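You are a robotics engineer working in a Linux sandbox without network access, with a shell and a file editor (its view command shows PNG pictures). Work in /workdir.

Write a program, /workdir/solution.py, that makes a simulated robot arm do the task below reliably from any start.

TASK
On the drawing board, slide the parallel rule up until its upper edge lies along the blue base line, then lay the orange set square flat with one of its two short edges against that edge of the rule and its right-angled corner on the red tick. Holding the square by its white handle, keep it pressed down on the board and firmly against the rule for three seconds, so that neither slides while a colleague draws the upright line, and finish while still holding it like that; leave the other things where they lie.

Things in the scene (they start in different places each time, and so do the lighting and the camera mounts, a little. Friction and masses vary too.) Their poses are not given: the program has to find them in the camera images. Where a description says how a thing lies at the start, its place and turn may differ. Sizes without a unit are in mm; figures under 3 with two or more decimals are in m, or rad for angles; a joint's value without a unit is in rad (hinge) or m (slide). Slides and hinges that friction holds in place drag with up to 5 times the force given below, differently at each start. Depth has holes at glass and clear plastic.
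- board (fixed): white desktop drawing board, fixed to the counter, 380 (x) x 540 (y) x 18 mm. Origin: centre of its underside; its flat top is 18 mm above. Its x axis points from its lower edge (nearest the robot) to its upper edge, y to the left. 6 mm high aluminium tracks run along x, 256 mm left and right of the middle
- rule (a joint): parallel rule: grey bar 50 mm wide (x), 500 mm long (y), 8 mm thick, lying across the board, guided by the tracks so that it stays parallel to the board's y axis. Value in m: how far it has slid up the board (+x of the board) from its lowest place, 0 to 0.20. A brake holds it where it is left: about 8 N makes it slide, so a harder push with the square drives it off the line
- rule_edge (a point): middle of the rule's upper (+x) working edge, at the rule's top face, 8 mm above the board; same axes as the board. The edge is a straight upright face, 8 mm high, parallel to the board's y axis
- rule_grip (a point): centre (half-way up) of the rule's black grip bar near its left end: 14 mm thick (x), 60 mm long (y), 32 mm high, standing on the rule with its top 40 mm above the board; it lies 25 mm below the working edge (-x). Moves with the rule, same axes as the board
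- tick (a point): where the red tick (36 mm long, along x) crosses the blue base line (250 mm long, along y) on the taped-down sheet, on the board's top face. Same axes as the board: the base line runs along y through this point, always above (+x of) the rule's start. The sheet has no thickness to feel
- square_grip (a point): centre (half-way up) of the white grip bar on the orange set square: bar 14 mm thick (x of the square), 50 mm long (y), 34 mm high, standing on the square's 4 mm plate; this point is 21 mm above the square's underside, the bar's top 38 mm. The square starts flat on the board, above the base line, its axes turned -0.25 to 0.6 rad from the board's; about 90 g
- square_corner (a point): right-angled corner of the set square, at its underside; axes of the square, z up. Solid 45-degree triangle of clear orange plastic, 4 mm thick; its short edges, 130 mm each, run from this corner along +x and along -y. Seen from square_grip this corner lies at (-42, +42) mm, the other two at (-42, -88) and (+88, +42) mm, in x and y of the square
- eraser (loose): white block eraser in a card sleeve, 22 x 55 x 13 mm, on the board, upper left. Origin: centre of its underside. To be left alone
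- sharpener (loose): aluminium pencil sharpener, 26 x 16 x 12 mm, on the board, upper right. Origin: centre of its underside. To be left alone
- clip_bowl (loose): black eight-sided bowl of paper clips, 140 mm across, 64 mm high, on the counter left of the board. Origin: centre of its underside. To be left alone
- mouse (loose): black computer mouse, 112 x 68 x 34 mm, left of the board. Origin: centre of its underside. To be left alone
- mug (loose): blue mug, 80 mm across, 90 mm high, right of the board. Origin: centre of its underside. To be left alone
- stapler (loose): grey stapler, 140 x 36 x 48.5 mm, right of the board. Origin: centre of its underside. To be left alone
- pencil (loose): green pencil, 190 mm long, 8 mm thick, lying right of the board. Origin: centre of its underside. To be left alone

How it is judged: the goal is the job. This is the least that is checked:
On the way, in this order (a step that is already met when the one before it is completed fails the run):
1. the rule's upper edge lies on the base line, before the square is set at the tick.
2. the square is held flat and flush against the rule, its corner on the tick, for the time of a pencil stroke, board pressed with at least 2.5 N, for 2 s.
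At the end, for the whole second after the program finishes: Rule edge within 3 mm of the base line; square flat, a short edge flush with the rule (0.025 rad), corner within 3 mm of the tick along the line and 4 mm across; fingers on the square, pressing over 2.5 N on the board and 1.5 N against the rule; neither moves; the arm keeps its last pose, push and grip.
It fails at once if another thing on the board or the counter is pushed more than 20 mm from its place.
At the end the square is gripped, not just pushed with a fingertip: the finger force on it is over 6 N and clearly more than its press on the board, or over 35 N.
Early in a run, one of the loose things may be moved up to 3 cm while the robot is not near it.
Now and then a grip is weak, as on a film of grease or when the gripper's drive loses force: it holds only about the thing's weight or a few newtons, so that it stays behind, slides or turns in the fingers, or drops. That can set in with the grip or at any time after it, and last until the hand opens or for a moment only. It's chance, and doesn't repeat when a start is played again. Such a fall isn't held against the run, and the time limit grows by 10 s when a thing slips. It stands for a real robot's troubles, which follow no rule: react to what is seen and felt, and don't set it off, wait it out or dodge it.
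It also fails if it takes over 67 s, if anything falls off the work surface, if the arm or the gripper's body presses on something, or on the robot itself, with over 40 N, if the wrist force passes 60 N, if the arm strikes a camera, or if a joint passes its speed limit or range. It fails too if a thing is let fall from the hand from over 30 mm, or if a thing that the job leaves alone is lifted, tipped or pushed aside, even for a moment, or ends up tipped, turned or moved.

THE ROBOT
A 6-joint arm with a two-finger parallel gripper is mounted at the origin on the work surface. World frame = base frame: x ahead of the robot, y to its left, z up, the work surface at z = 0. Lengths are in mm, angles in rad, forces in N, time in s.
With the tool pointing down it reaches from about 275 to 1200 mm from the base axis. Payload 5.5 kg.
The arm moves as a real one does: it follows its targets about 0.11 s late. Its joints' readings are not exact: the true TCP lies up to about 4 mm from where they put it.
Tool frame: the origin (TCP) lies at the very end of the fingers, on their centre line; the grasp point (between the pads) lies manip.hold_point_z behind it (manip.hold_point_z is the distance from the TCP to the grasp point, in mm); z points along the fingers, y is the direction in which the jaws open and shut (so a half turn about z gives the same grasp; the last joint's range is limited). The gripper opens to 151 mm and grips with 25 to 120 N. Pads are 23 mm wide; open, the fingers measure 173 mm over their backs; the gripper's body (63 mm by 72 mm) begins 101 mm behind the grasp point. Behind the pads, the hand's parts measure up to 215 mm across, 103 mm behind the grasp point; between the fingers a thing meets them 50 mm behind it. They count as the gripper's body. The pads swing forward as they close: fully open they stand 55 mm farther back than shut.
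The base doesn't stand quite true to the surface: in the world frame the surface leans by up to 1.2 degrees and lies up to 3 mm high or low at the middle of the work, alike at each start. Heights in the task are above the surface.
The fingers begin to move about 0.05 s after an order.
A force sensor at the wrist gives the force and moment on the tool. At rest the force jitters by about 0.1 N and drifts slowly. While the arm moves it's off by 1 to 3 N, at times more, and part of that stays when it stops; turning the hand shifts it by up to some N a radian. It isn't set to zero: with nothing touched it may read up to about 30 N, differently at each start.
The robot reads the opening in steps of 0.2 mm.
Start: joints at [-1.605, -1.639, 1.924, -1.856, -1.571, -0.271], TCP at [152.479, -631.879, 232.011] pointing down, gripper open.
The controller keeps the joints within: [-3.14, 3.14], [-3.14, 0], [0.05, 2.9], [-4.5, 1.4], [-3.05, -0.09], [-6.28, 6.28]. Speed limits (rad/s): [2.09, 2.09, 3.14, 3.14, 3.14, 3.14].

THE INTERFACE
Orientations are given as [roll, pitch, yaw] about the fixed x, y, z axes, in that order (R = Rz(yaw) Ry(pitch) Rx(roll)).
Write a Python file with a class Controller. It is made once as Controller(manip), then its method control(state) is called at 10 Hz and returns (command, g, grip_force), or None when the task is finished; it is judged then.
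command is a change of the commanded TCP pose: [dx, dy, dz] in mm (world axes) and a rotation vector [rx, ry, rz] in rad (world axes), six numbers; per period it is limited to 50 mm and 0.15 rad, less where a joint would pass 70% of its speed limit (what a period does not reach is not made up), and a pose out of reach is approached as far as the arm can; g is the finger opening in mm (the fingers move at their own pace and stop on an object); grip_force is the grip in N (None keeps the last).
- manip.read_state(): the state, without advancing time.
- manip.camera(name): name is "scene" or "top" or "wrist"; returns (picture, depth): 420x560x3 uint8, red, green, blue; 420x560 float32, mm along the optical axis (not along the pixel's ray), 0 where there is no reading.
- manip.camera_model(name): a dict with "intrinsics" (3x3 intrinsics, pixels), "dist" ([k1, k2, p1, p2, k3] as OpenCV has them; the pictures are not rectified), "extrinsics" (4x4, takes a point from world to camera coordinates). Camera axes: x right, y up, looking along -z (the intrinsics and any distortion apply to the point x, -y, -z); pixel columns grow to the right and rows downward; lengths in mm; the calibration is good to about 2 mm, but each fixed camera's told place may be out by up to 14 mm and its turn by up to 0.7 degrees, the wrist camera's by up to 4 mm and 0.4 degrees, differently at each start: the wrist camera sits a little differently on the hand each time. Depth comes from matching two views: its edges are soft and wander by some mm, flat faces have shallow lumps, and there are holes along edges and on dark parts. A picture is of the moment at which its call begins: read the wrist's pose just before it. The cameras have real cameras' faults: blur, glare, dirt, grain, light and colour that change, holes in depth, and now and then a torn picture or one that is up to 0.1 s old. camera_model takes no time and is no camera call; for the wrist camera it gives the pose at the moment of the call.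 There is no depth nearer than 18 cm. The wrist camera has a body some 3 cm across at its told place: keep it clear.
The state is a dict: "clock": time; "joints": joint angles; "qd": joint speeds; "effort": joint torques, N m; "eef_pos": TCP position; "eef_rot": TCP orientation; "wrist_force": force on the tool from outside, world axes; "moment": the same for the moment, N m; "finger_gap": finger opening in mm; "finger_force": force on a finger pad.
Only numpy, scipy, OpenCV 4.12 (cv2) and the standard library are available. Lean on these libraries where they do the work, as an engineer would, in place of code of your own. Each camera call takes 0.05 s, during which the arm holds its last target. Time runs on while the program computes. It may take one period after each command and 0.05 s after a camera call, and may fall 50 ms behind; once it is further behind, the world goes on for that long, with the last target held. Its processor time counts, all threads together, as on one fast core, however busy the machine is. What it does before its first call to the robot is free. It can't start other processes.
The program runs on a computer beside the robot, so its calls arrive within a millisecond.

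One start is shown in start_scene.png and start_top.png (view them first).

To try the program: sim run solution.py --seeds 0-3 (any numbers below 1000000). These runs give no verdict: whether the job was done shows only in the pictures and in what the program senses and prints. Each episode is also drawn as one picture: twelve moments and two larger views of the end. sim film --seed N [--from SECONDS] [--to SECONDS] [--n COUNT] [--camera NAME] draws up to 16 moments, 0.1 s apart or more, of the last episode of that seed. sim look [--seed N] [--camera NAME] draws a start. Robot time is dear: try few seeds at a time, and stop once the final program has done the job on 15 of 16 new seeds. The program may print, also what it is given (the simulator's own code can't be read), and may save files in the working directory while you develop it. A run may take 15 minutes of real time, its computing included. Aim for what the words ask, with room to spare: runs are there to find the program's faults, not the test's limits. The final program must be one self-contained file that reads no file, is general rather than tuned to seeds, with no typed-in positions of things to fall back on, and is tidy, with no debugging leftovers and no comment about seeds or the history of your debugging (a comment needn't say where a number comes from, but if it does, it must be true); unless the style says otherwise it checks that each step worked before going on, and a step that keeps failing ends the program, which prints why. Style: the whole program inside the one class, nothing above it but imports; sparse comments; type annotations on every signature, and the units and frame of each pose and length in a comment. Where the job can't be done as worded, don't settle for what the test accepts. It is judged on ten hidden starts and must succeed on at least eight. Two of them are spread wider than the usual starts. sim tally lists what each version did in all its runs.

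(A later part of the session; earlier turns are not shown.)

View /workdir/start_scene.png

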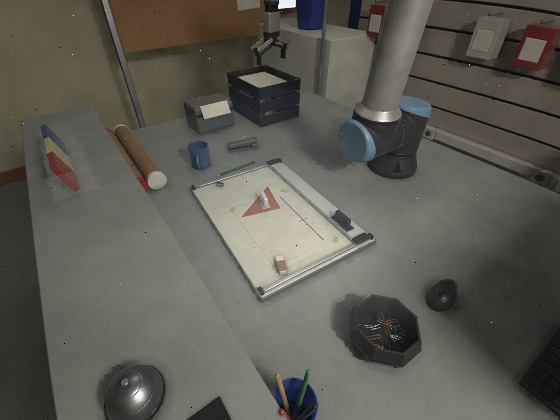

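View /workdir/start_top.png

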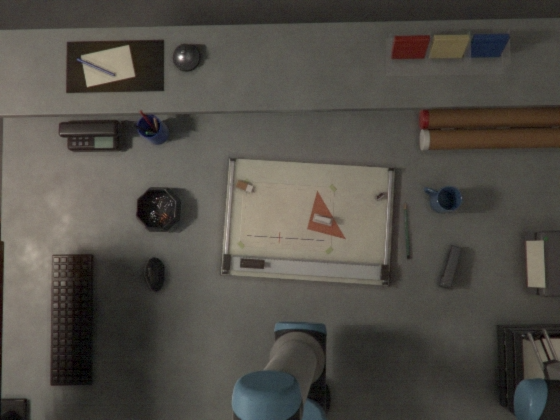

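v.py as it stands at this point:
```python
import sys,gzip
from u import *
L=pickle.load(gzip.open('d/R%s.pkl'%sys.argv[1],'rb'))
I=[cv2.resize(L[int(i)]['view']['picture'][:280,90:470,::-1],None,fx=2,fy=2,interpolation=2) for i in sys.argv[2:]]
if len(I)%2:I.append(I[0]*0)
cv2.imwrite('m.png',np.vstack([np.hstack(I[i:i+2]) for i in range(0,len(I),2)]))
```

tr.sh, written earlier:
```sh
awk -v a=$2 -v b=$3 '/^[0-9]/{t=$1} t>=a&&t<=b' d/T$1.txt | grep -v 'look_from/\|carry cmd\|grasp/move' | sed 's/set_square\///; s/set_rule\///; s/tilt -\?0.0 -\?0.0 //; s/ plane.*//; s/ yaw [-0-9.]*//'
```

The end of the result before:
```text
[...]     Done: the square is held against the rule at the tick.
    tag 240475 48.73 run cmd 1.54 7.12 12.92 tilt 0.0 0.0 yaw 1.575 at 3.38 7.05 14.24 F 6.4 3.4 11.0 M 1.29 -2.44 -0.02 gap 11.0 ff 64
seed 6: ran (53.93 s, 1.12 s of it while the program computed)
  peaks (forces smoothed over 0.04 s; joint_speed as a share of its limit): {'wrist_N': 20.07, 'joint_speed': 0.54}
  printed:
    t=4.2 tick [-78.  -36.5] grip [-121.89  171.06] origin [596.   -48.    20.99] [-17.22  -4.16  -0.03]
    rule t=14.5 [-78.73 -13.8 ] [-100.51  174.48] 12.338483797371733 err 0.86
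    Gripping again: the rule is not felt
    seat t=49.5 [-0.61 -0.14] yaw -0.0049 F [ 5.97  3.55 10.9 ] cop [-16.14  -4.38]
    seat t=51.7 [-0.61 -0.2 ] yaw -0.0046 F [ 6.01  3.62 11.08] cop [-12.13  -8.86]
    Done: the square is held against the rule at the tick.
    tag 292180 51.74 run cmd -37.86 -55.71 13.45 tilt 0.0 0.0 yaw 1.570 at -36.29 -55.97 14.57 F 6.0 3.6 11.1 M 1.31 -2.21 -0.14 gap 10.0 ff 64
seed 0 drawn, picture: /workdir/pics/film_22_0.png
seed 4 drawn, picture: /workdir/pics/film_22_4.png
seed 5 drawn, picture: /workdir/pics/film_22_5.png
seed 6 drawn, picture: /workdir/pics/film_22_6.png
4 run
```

```bash
cd /workdir; cat > ph.sh <<'E'
awk '/^[0-9]/{if($2!=p){printf "%s %s; ", $1,$2};p=$2}' d/T$1.txt; echo
E
bash ph.sh 0; for s in 0 4 6; do echo == $s; bash tr.sh $s 0 99 | awk '{a[NR]=$0} /recover|release/&&!f{f=1} END{for(i=1;i<=NR;i++) print a[i]}' > /tmp/x$s; done;  bash ph.sh 4; bash ph.sh 6
```

```text
0.00 run/look; 0.30 run/move; 0.78 look_from/move; 2.88 look_from/wait; 3.08 look_from/look; 3.23 look_from/move; 3.58 look_from/wait; 3.77 look_from/look; 3.92 look_from/move; 4.97 look_from/wait; 5.17 look_from/look; 5.33 grasp/move; 5.78 pick_square/grasp; 6.78 tare/tare; 7.08 pick_square/grasp; 7.97 pick_square/look; 8.12 pick_square/carry; 8.38 recover/wait; 8.57 tare/tare; 8.88 recover/touch_down; 9.57 release/move; 9.88 release/wait; 10.18 release/move; 10.68 look_from/move; 11.68 look_from/wait; 11.88 look_from/look; 12.03 look_from/move; 12.97 look_from/wait; 13.18 look_from/look; 13.32 grasp/move; 13.78 pick_square/grasp; 14.78 tare/tare; 15.07 pick_square/grasp; 15.97 pick_square/look; 16.12 pick_square/carry; 16.57 carry/wait; 16.77 carry/look; 16.93 clear_the_line/carry; 17.77 carry/wait; 17.98 carry/look; 18.12 tare/tare; 18.48 clear_the_line/touch_down; 20.38 release/move; 20.68 release/wait; 20.98 release/move; 21.48 look_from/move; 22.48 look_from/wait; 22.68 look_from/look; 22.82 look_from/move; 24.48 look_from/wait; 24.68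 look_from/look; 24.82 grasp/move; 25.27 set_rule/grasp; 26.18 tare/tare; 26.48 set_rule/grasp; 27.38 slide_rule/look; 27.73 take_up_drag/nudge_rule; 28.98 slide_rule/nudge_rule; 30.68 slide_rule/look; 31.02 slide_rule/nudge_rule; 31.77 slide_rule/look; 31.93 release/move; 32.27 release/wait; 32.58 release/move; 33.08 look_from/move; 33.48 look_from/wait; 33.67 look_from/look; 33.83 look_from/move; 35.17 look_from/wait; 35.38 look_from/look; 35.52 grasp/move; 35.98 pick_square/grasp; 36.98 tare/tare; 37.27 pick_square/grasp; 38.17 pick_square/look; 38.33 pick_square/carry; 38.77 carry/wait; 38.98 carry/look; 39.12 set_square/carry; 42.38 carry/wait; 42.58 carry/look; 42.73 tare/tare; 43.08 set_square/touch_down; 46.88 recover/wait; 47.08 release/move; 47.38 release/wait; 47.67 release/move; 48.17 look_from/move; 48.58 look_from/wait; 48.77 look_from/look; 48.92 grasp/move; 49.38 pick_square/grasp; 50.38 tare/tare; 50.67 pick_square/grasp; 51.58 pick_square/look; 51.73 pick_square/carry; 52.17 carry/wait; 52.38 carry/look; 52.52 set_square/carry; 52.88 carry/wait; 53.08 carry/look; 53.23 tare/tare; 53.58 set_square/touch_down; 55.67 line_up/wait; 55.88 line_up/look; 56.02 line_up/move; 56.88 line_up/wait; 57.17 tare/tare; 57.48 set_square/meet_rule; 58.77 set_square/hold; 61.88 hold/look; 62.02 set_square/hold; 64.08 hold/look; 64.22 run; 
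== 0
== 4
== 6
0.00 run/look; 0.30 run/move; 0.78 look_from/move; 3.48 look_from/wait; 3.68 look_from/look; 3.83 look_from/move; 4.18 look_from/wait; 4.38 look_from/look; 4.53 look_from/move; 6.18 look_from/wait; 6.38 look_from/look; 6.53 grasp/move; 6.98 set_rule/grasp; 7.88 tare/tare; 8.18 set_rule/grasp; 9.08 slide_rule/look; 9.43 take_up_drag/nudge_rule; 10.58 slide_rule/nudge_rule; 11.78 slide_rule/look; 12.13 slide_rule/nudge_rule; 12.88 slide_rule/look; 13.03 release/move; 13.38 release/wait; 13.68 release/move; 14.18 look_from/move; 14.48 look_from/wait; 14.68 look_from/look; 14.83 look_from/move; 16.68 look_from/wait; 16.88 look_from/look; 17.03 grasp/move; 17.48 pick_square/grasp; 18.48 tare/tare; 18.78 pick_square/grasp; 19.68 pick_square/look; 19.83 pick_square/carry; 20.28 carry/wait; 20.48 carry/look; 20.63 set_square/carry; 23.18 carry/wait; 23.38 carry/look; 23.53 tare/tare; 23.88 set_square/touch_down; 27.68 recover/wait; 27.88 release/move; 28.18 release/wait; 28.48 release/move; 28.98 look_from/move; 29.38 look_from/wait; 29.58 look_from/look; 29.73 grasp/move; 30.18 pick_square/grasp; 31.18 tare/tare; 31.48 pick_square/grasp; 32.38 pick_square/look; 32.53 pick_square/carry; 32.98 carry/wait; 33.18 carry/look; 33.33 set_square/carry; 33.68 carry/wait; 33.88 carry/look; 34.03 tare/tare; 34.38 set_square/touch_down; 36.48 line_up/wait; 36.68 line_up/look; 36.83 line_up/move; 37.78 line_up/wait; 38.08 tare/tare; 38.38 set_square/meet_rule; 39.58 set_square/hold; 42.88 hold/look; 43.03 set_square/hold; 45.08 hold/look; 45.23 run; 
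0.00 run/look; 0.30 run/move; 0.79 look_from/move; 3.19 look_from/wait; 3.39 look_from/look; 3.54 look_from/move; 3.89 look_from/wait; 4.09 look_from/look; 4.24 look_from/move; 5.89 look_from/wait; 6.09 look_from/look; 6.24 grasp/move; 6.69 set_rule/grasp; 7.59 tare/tare; 7.89 set_rule/grasp; 8.79 slide_rule/look; 9.14 take_up_drag/nudge_rule; 10.19 slide_rule/nudge_rule; 10.99 slide_rule/look; 11.34 slide_rule/nudge_rule; 12.09 slide_rule/look; 12.24 release/move; 12.59 release/wait; 12.89 release/move; 13.39 look_from/move; 14.19 look_from/wait; 14.39 look_from/look; 14.54 look_from/move; 15.39 look_from/wait; 15.59 look_from/look; 15.74 grasp/move; 16.19 pick_square/grasp; 17.19 tare/tare; 17.49 pick_square/grasp; 18.39 pick_square/look; 18.54 pick_square/carry; 18.99 carry/wait; 19.19 carry/look; 19.34 set_square/carry; 23.49 carry/wait; 23.69 carry/look; 23.84 tare/tare; 24.19 set_square/touch_down; 26.29 line_up/wait; 26.49 line_up/look; 26.64 line_up/move; 27.49 line_up/wait; 27.79 tare/tare; 28.09 set_square/meet_rule; 32.09 recover/wait; 32.29 release/move; 32.59 release/wait; 32.89 release/move; 33.39 look_from/move; 33.79 look_from/wait; 33.99 look_from/look; 34.14 grasp/move; 34.59 pick_square/grasp; 35.59 tare/tare; 35.89 pick_square/grasp; 36.79 pick_square/look; 36.94 pick_square/carry; 37.39 carry/wait; 37.59 carry/look; 37.74 set_square/carry; 38.19 carry/wait; 38.39 carry/look; 38.54 tare/tare; 38.89 set_square/touch_down; 40.89 line_up/wait; 41.09 line_up/look; 41.24 line_up/move; 42.09 line_up/wait; 42.39 tare/tare; 42.69 set_square/meet_rule; 46.59 set_square/hold; 49.39 hold/look; 49.54 set_square/hold; 51.59 hold/look; 51.74 run;
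```

```bash
cd /workdir; f(){ awk -v a=$2 -v b=$3 -v k=$4 '/^[0-9]/{t=$1} t>=a&&t<=b&&(/#/||NR%k==0)' d/T$1.txt | sed 's/tilt -\?0.0 -\?0.0 //; s/ plane.*//'; echo; }; f 0 7.7 9.6 1; f 0 42.5 47 2; f 4 25 27.7 2; f 6 26 32.1 3; f 6 40.8 47 3; grep '#' d/T6.txt | grep tick; python3 v.py 6 $(grep '#' d/T6.txt | grep tick | awk '{print substr($1,2)}' | sed -n '2p;4p;6p') -1
```

View /workdir/m.png

```text
7.78 pick_square/grasp cmd -5.31 89.97 14.15 yaw -0.382 at -4.56 89.75 14.67 F 1.0 0.2 6.6 M -0.02 -0.26 0.00 gap 10.3 ff 63
7.88 pick_square/grasp cmd -5.29 89.97 14.21 yaw -0.382 at -4.58 89.75 14.66 F 1.5 0.1 5.0 M -0.08 -0.47 0.01 gap 10.3 ff 63
  #8 find_held_square [-5.437 88.669 -1.95  -2.672]
  #8 find_hold [ -0.356  -1.315 -17.939]
7.97 pick_square/look cmd -5.29 89.97 14.21 yaw -0.382 at -4.62 89.76 14.69 F 1.2 -0.2 4.6 M -0.10 -0.43 -0.00 gap 10.3 ff 63
  #9 find_held_square [-5.47  88.655 -1.95  -2.594]
  #9 find_hold [ -0.329  -1.347 -17.881]
8.12 pick_square/carry cmd -5.29 89.97 16.58 yaw -0.382 at -4.66 89.78 14.68 F 1.4 -0.1 4.2 M -0.10 -0.43 -0.00 gap 10.3 ff 63
8.28 pick_square/carry cmd -5.29 89.97 23.71 yaw -0.382 at -5.05 89.88 14.87 F 0.3 0.1 -1.4 M -0.05 -0.02 0.00 gap 10.3 ff 62
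8.38 recover/wait cmd -5.29 89.97 23.71 yaw -0.382 at -5.52 90.01 17.13 F -0.1 -0.5 -2.0 M -0.01 0.02 -0.00 gap 13.4 ff 10
8.47 recover/wait cmd -5.29 89.97 23.71 yaw -0.382 at -5.30 89.97 22.02 F 0.1 -0.3 0.1 M -0.02 -0.04 0.00 gap 9.3 ff 66
8.57 tare/tare cmd -5.29 89.97 23.71 yaw -0.382 at -5.20 89.95 23.53 F 0.2 -0.1 -1.2 M -0.01 -0.01 -0.01 gap 9.3 ff 66
8.68 tare/tare cmd -5.29 89.97 23.71 yaw -0.382 at -5.28 89.93 23.69 F 0.1 -0.2 -1.5 M -0.01 0.00 -0.00 gap 9.3 ff 66
8.78 tare/tare cmd -5.29 89.97 23.71 yaw -0.382 at -5.35 89.98 23.66 F 0.5 -0.1 -1.4 M -0.01 -0.01 0.00 gap 9.3 ff 66
8.88 recover/touch_down cmd -5.29 89.97 22.91 yaw -0.382 at -5.36 89.99 23.65 F -0.1 -0.1 -0.0 M 0.00 0.00 0.00 gap 9.3 ff 66
8.97 recover/touch_down cmd -5.29 89.97 22.11 yaw -0.382 at -5.38 89.94 23.49 F -0.0 -0.3 0.4 M -0.01 -0.00 0.00 gap 9.3 ff 66
9.07 recover/touch_down cmd -5.29 89.97 21.31 yaw -0.382 at -5.36 89.94 22.92 F -0.2 -0.2 0.4 M -0.01 0.01 -0.01 gap 9.3 ff 66
9.18 recover/touch_down cmd -5.29 89.97 20.51 yaw -0.382 at -5.36 89.96 22.12 F -0.2 -0.0 0.5 M 0.00 -0.00 0.00 gap 9.3 ff 66
9.28 recover/touch_down cmd -5.29 89.97 19.71 yaw -0.382 at -5.38 89.95 21.32 F -0.1 0.2 0.7 M 0.00 0.01 0.00 gap 9.3 ff 66
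9.38 recover/touch_down cmd -5.29 89.97 18.91 yaw -0.382 at -5.38 89.97 20.52 F 0.1 0.2 0.5 M 0.01 -0.01 -0.00 gap 9.3 ff 66
9.47 recover/touch_down cmd -5.29 89.97 18.11 yaw -0.382 at -5.38 89.95 19.70 F 0.1 -0.0 0.5 M -0.00 -0.00 -0.00 gap 9.3 ff 66
9.57 release/move cmd -5.27 89.95 19.05 yaw -0.382 at -5.23 89.90 19.05 F -1.4 0.4 9.1 M 0.07 0.47 -0.00 gap 9.3 ff 67

  #43 find_held_square [10.498  5.63   0.    -3.347]
  #43 find_hold [ -0.398  -0.811 -17.512]
42.73 tare/tare cmd 9.78 6.02 33.11 yaw 1.571 at 9.69 6.03 33.04 F 0.9 -5.0 -0.9 M -0.14 -0.15 -0.01 gap 12.7 ff 24
42.98 tare/tare cmd 9.78 6.02 33.11 yaw 1.571 at 9.68 6.05 33.03 F 1.0 -5.2 -1.0 M -0.14 -0.15 -0.01 gap 12.7 ff 24
43.17 set_square/touch_down cmd 9.78 6.02 29.11 yaw 1.571 at 9.72 6.05 32.72 F 0.3 0.1 0.2 M 0.01 -0.00 0.01 gap 12.7 ff 24
43.38 set_square/touch_down cmd 9.78 6.02 25.11 yaw 1.571 at 9.71 6.01 29.22 F -0.3 0.1 -0.5 M 0.00 0.01 0.01 gap 12.7 ff 24
43.58 set_square/touch_down cmd 9.78 6.02 21.11 yaw 1.571 at 9.72 6.05 25.22 F -0.2 -0.0 -0.3 M 0.01 0.01 0.01 gap 12.7 ff 24
43.77 set_square/touch_down cmd 9.78 6.02 18.44 yaw 1.571 at 9.71 6.03 21.28 F -0.1 0.1 0.2 M -0.00 0.01 0.01 gap 12.7 ff 24
43.98 set_square/touch_down cmd 9.78 6.02 16.93 yaw 1.571 at 9.67 6.04 18.49 F -0.2 -0.3 0.0 M -0.01 0.02 0.01 gap 12.7 ff 24
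44.17 set_square/touch_down cmd 9.78 6.02 16.09 yaw 1.571 at 9.67 6.05 16.93 F -0.0 0.4 0.0 M -0.00 0.01 0.01 gap 12.7 ff 24
44.38 set_square/touch_down cmd 9.78 6.02 15.61 yaw 1.571 at 9.69 6.07 16.08 F -0.3 -0.2 -0.4 M -0.00 0.01 0.02 gap 12.7 ff 24
44.58 set_square/touch_down cmd 9.78 6.02 15.21 yaw 1.571 at 9.72 6.05 15.58 F -0.3 0.2 -0.1 M -0.01 0.02 0.01 gap 12.7 ff 24
44.77 set_square/touch_down cmd 9.78 6.02 14.81 yaw 1.571 at 9.69 6.03 15.16 F -0.5 -0.0 -0.2 M 0.01 0.02 0.01 gap 12.7 ff 24
44.98 set_square/touch_down cmd 9.78 6.02 14.41 yaw 1.571 at 9.90 5.96 14.98 F -0.9 0.1 3.6 M 0.07 0.32 0.01 gap 12.7 ff 25
45.17 set_square/touch_down cmd 9.78 6.02 14.01 yaw 1.571 at 9.93 5.94 14.58 F -1.3 -0.4 3.9 M 0.00 0.34 0.02 gap 12.7 ff 25
45.38 set_square/touch_down cmd 9.78 6.02 13.61 yaw 1.571 at 9.92 5.90 14.20 F -1.2 -0.2 3.4 M 0.00 0.34 0.01 gap 12.7 ff 25
45.58 set_square/touch_down cmd 9.78 6.02 13.21 yaw 1.571 at 9.91 5.92 13.79 F -1.3 -0.3 3.7 M -0.01 0.36 0.02 gap 12.7 ff 26
45.77 set_square/touch_down cmd 9.78 6.02 12.81 yaw 1.571 at 9.94 5.90 13.41 F -1.1 -0.2 3.8 M -0.01 0.37 0.02 gap 12.7 ff 26
45.98 set_square/touch_down cmd 9.78 6.02 12.41 yaw 1.571 at 9.92 5.91 12.99 F -1.2 0.1 3.8 M -0.00 0.37 0.01 gap 12.7 ff 26
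46.17 set_square/touch_down cmd 9.78 6.02 12.01 yaw 1.571 at 9.96 5.88 12.61 F -1.0 -0.1 3.6 M -0.01 0.31 0.02 gap 12.7 ff 24
46.38 set_square/touch_down cmd 9.78 6.02 11.61 yaw 1.571 at 9.88 5.95 12.16 F -1.0 -0.1 3.6 M -0.00 0.30 0.01 gap 12.9 ff 24
46.58 set_square/touch_down cmd 9.78 6.02 11.21 yaw 1.571 at 9.94 5.93 11.80 F -1.0 0.1 3.7 M 0.00 0.30 0.02 gap 12.9 ff 24
46.77 set_square/touch_down cmd 9.78 6.02 10.81 yaw 1.571 at 9.90 5.94 11.37 F -1.2 -0.0 3.6 M 0.00 0.29 0.02 gap 12.9 ff 24
46.98 recover/wait cmd 9.78 6.02 10.81 yaw 1.571 at 9.91 5.94 11.02 F -1.0 0.2 3.6 M 0.00 0.27 0.01 gap 12.9 ff 24

25.18 set_square/touch_down cmd 10.37 15.60 15.61 yaw -4.712 at 10.28 15.59 16.06 F 0.1 0.1 -0.1 M 0.01 -0.00 0.01 gap 13.6 ff 9
25.38 set_square/touch_down cmd 10.37 15.60 15.21 yaw -4.712 at 10.27 15.59 15.60 F -0.0 -0.1 0.1 M -0.01 0.00 0.00 gap 13.6 ff 9
25.58 set_square/touch_down cmd 10.37 15.60 14.81 yaw -4.712 at 10.27 15.59 15.19 F 0.0 0.0 0.1 M -0.00 -0.01 0.01 gap 13.6 ff 9
25.78 set_square/touch_down cmd 10.37 15.60 14.41 yaw -4.712 at 10.28 15.57 14.79 F 0.0 0.0 0.1 M 0.00 -0.00 0.00 gap 13.6 ff 9
25.98 set_square/touch_down cmd 10.37 15.60 14.01 yaw -4.712 at 10.27 15.58 14.38 F 0.0 0.1 0.3 M 0.01 -0.01 -0.00 gap 13.6 ff 9
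26.18 set_square/touch_down cmd 10.37 15.60 13.61 yaw -4.712 at 10.31 15.58 14.00 F 0.1 0.1 0.8 M 0.02 0.03 0.01 gap 13.6 ff 9
26.38 set_square/touch_down cmd 10.37 15.60 13.21 yaw -4.712 at 10.38 15.60 13.69 F -0.4 0.2 1.3 M -0.00 0.10 0.00 gap 13.6 ff 9
26.58 set_square/touch_down cmd 10.37 15.60 12.81 yaw -4.712 at 10.39 15.55 13.31 F -0.1 0.1 1.5 M 0.01 0.10 0.00 gap 13.6 ff 9
26.78 set_square/touch_down cmd 10.37 15.60 12.41 yaw -4.712 at 10.41 15.55 12.90 F -0.3 0.0 1.2 M 0.01 0.09 0.00 gap 13.6 ff 9
26.98 set_square/touch_down cmd 10.37 15.60 12.01 yaw -4.712 at 10.36 15.57 12.46 F -0.4 0.2 1.6 M 0.01 0.10 0.00 gap 13.6 ff 9
27.18 set_square/touch_down cmd 10.37 15.60 11.61 yaw -4.712 at 10.44 15.57 12.15 F -0.3 0.3 1.8 M 0.01 0.09 -0.00 gap 13.6 ff 9
27.38 set_square/touch_down cmd 10.37 15.60 11.21 yaw -4.712 at 10.40 15.57 11.71 F -0.4 0.3 1.8 M 0.00 0.09 0.00 gap 13.6 ff 9
27.58 set_square/touch_down cmd 10.37 15.60 10.81 yaw -4.712 at 10.39 15.59 11.29 F -0.3 0.2 2.0 M 0.01 0.09 0.01 gap 13.6 ff 9

26.09 set_square/touch_down cmd -22.73 -71.80 14.42 yaw 1.571 at -22.78 -71.77 14.75 F -0.3 0.2 1.9 M 0.04 0.10 0.00 gap 10.0 ff 63
26.39 line_up/wait cmd -22.73 -71.80 15.79 yaw 1.571 at -22.48 -71.92 14.75 F 0.4 -0.2 0.9 M -0.12 -0.10 0.00 gap 10.0 ff 63
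  #28 find_held_square [-21.674 -71.395  -0.   ]
  #28 find_tick [-76.276 -12.993 -73.226]
26.49 line_up/look cmd -22.73 -71.80 15.79 yaw 1.571 at -22.77 -71.71 15.39 F -0.0 0.1 0.1 M 0.00 0.01 0.00 gap 10.0 ff 62
  #29 find_held_square [-21.638 -71.452  -0.   ]
  #29 find_tick [-76.259 -12.94  -73.354]
26.64 line_up/move cmd -22.90 -71.46 15.79 yaw 1.571 at -22.79 -71.73 15.66 F 0.2 0.3 -0.1 M -0.00 0.01 0.01 gap 10.0 ff 62
26.99 line_up/move cmd -26.83 -63.55 15.79 yaw 1.571 at -23.71 -69.90 15.70 F 0.2 -0.4 -0.4 M -0.05 -0.02 0.00 gap 10.0 ff 62
27.29 line_up/move cmd -30.77 -55.64 15.79 yaw 1.571 at -28.59 -60.17 15.65 F 0.0 -0.2 0.2 M 0.01 0.02 -0.00 gap 10.0 ff 62
27.59 line_up/wait cmd -30.94 -55.29 15.79 yaw 1.571 at -30.96 -55.34 15.67 F 0.0 0.1 -0.0 M 0.01 0.01 0.00 gap 10.0 ff 62
27.89 tare/tare cmd -30.94 -55.29 15.79 yaw 1.571 at -31.01 -55.24 15.70 F 0.1 -0.1 0.2 M -0.00 0.00 0.01 gap 10.0 ff 62
28.19 set_square/meet_rule cmd -31.24 -55.29 14.74 yaw 1.571 at -31.02 -55.24 15.51 F 0.1 -0.2 0.2 M 0.00 -0.02 0.01 gap 10.0 ff 62
28.49 set_square/meet_rule cmd -31.69 -55.29 14.74 yaw 1.571 at -31.35 -55.29 14.74 F 0.5 0.1 0.5 M -0.03 -0.07 0.02 gap 10.0 ff 63
28.79 set_square/meet_rule cmd -32.14 -55.29 14.74 yaw 1.571 at -31.80 -55.29 14.75 F 0.2 0.0 0.4 M -0.04 -0.06 0.01 gap 10.0 ff 63
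29.09 set_square/meet_rule cmd -32.59 -55.29 14.74 yaw 1.571 at -32.27 -55.29 14.69 F 0.2 -0.0 0.4 M -0.04 -0.07 0.01 gap 10.0 ff 63
29.39 set_square/meet_rule cmd -33.04 -55.29 14.74 yaw 1.571 at -32.73 -55.27 14.71 F 0.2 -0.0 0.4 M -0.03 -0.05 0.01 gap 10.0 ff 63
29.69 set_square/meet_rule cmd -33.49 -55.29 14.74 yaw 1.571 at -33.19 -55.28 14.69 F 0.1 -0.4 0.3 M -0.04 -0.06 0.01 gap 10.0 ff 63
29.99 set_square/meet_rule cmd -33.94 -55.29 14.74 yaw 1.571 at -33.61 -55.28 14.74 F 0.2 -0.0 0.7 M -0.04 -0.05 0.01 gap 10.0 ff 63
30.29 set_square/meet_rule cmd -34.39 -55.29 14.74 yaw 1.571 at -34.09 -55.27 14.68 F -0.0 0.1 0.7 M -0.04 -0.05 0.01 gap 10.0 ff 63
30.59 set_square/meet_rule cmd -34.84 -55.29 14.74 yaw 1.571 at -34.53 -55.32 14.72 F 0.2 -0.0 0.6 M -0.04 -0.04 0.01 gap 10.0 ff 63
30.89 set_square/meet_rule cmd -35.29 -55.29 14.74 yaw 1.571 at -34.96 -55.29 14.75 F 0.2 -0.2 0.8 M -0.04 -0.05 0.01 gap 10.0 ff 63
31.19 set_square/meet_rule cmd -35.74 -55.29 14.74 yaw 1.571 at -35.48 -55.26 14.66 F 0.1 0.0 0.7 M -0.03 -0.04 0.01 gap 10.0 ff 63
31.49 set_square/meet_rule cmd -36.19 -55.29 14.74 yaw 1.571 at -35.77 -55.30 14.75 F 1.5 -0.1 -0.4 M -0.13 -0.64 -0.04 gap 10.0 ff 62
31.79 set_square/meet_rule cmd -36.64 -55.29 14.74 yaw 1.571 at -35.94 -55.35 14.89 F 2.9 -0.4 -0.7 M -0.13 -1.41 -0.11 gap 10.0 ff 62
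32.09 recover/wait cmd -36.94 -55.29 14.74 yaw 1.571 at -36.13 -55.40 15.03 F 5.2 -0.0 -1.0 M -0.07 -2.22 -0.17 gap 10.0 ff 62

40.99 line_up/wait cmd -22.73 -71.80 15.98 yaw 1.571 at -22.58 -71.83 14.87 F 0.4 -0.2 -0.2 M 0.01 -0.01 0.00 gap 10.0 ff 62
  #38 find_held_square [-21.452 -71.095   0.001]
  #38 find_tick [-76.321 -12.992 -73.083]
41.09 line_up/look cmd -22.73 -71.80 15.98 yaw 1.571 at -22.77 -71.77 15.57 F 0.1 -0.1 -0.5 M -0.00 0.00 0.00 gap 10.0 ff 62
  #39 find_held_square [-21.474 -71.172   0.001]
  #39 find_tick [-76.238 -13.078 -73.387]
41.24 line_up/move cmd -22.90 -71.47 15.98 yaw 1.571 at -22.78 -71.72 15.87 F 0.0 -0.1 -0.2 M 0.01 -0.00 -0.00 gap 10.0 ff 62
41.59 line_up/move cmd -26.93 -63.76 15.98 yaw 1.570 at -23.73 -69.95 15.89 F 0.3 -0.3 -0.1 M -0.06 -0.03 -0.00 gap 10.0 ff 62
41.89 line_up/move cmd -30.96 -56.04 15.98 yaw 1.570 at -28.71 -60.45 15.86 F 0.1 -0.2 -0.3 M 0.02 0.02 -0.01 gap 10.0 ff 62
42.19 line_up/wait cmd -31.14 -55.71 15.98 yaw 1.570 at -31.16 -55.77 15.87 F 0.2 0.1 -0.4 M 0.02 0.00 -0.01 gap 10.0 ff 62
42.49 tare/tare cmd -31.14 -55.71 15.98 yaw 1.570 at -31.21 -55.67 15.86 F 0.0 -0.2 -0.4 M 0.01 -0.00 -0.00 gap 10.0 ff 62
42.79 set_square/meet_rule cmd -31.44 -55.71 14.93 yaw 1.570 at -31.22 -55.70 15.74 F 0.2 0.1 0.1 M -0.00 -0.02 0.01 gap 10.0 ff 62
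43.09 set_square/meet_rule cmd -31.89 -55.71 14.93 yaw 1.570 at -31.65 -55.65 14.83 F 0.3 -0.1 0.5 M -0.01 -0.01 0.01 gap 10.0 ff 62
43.39 set_square/meet_rule cmd -32.34 -55.71 14.93 yaw 1.570 at -32.12 -55.63 14.81 F 0.4 0.0 0.3 M -0.01 -0.01 0.01 gap 10.0 ff 62
43.69 set_square/meet_rule cmd -32.79 -55.71 14.93 yaw 1.570 at -32.58 -55.66 14.82 F 0.4 -0.0 0.3 M -0.01 -0.00 0.01 gap 10.0 ff 62
43.99 set_square/meet_rule cmd -33.24 -55.71 14.93 yaw 1.570 at -33.02 -55.65 14.83 F 0.6 0.2 0.5 M -0.00 -0.01 0.01 gap 10.0 ff 62
44.29 set_square/meet_rule cmd -33.69 -55.71 14.93 yaw 1.570 at -33.45 -55.64 14.84 F 0.4 0.0 -0.2 M 0.01 0.00 0.02 gap 10.0 ff 62
44.59 set_square/meet_rule cmd -34.14 -55.71 14.93 yaw 1.570 at -33.88 -55.66 14.85 F 0.4 0.1 0.2 M 0.00 -0.01 0.01 gap 10.0 ff 62
44.89 set_square/meet_rule cmd -34.59 -55.71 14.93 yaw 1.570 at -34.32 -55.63 14.85 F 0.4 0.1 0.2 M -0.00 -0.00 0.01 gap 10.0 ff 62
45.19 set_square/meet_rule cmd -35.04 -55.71 14.93 yaw 1.570 at -34.80 -55.65 14.83 F 0.3 -0.0 0.3 M -0.00 -0.01 0.02 gap 10.0 ff 62
45.49 set_square/meet_rule cmd -35.49 -55.71 14.93 yaw 1.570 at -35.24 -55.64 14.83 F 0.3 0.1 0.4 M 0.01 -0.01 0.02 gap 10.0 ff 62
45.79 set_square/meet_rule cmd -35.94 -55.71 14.93 yaw 1.570 at -35.73 -55.69 14.83 F 0.4 0.1 0.5 M -0.00 -0.01 0.02 gap 10.0 ff 62
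46.09 set_square/meet_rule cmd -36.39 -55.71 14.93 yaw 1.570 at -35.95 -55.70 14.95 F 2.0 0.3 -0.2 M -0.01 -0.65 -0.05 gap 10.0 ff 62
46.39 set_square/meet_rule cmd -36.84 -55.71 14.93 yaw 1.570 at -36.19 -55.74 15.06 F 3.8 0.3 -0.4 M 0.02 -1.42 -0.10 gap 10.0 ff 62
46.69 set_square/hold cmd -37.11 -55.71 14.75 yaw 1.570 at -36.33 -55.79 15.20 F 5.6 0.6 -0.9 M 0.12 -2.26 -0.14 gap 10.0 ff 62
46.99 set_square/hold cmd -37.23 -55.71 14.51 yaw 1.570 at -36.36 -55.84 15.09 F 6.0 0.5 0.9 M 0.21 -2.35 -0.14 gap 10.0 ff 62

  #18 find_tick [-78.751 -13.798 -77.876] plane [ 5.29 -1.47 -0.14]
  #19 find_tick [-78.727 -13.803 -77.868] plane [ 5.18 -1.29 -0.13]
  #28 find_tick [-76.276 -12.993 -73.226] plane [-0.79 -3.43 -0.76]
  #29 find_tick [-76.259 -12.94  -73.354] plane [-0.82 -3.47 -0.74]
  #38 find_tick [-76.321 -12.992 -73.083] plane [-0.85 -3.37 -0.76]
  #39 find_tick [-76.238 -13.078 -73.387] plane [-0.84 -3.47 -0.73]
```

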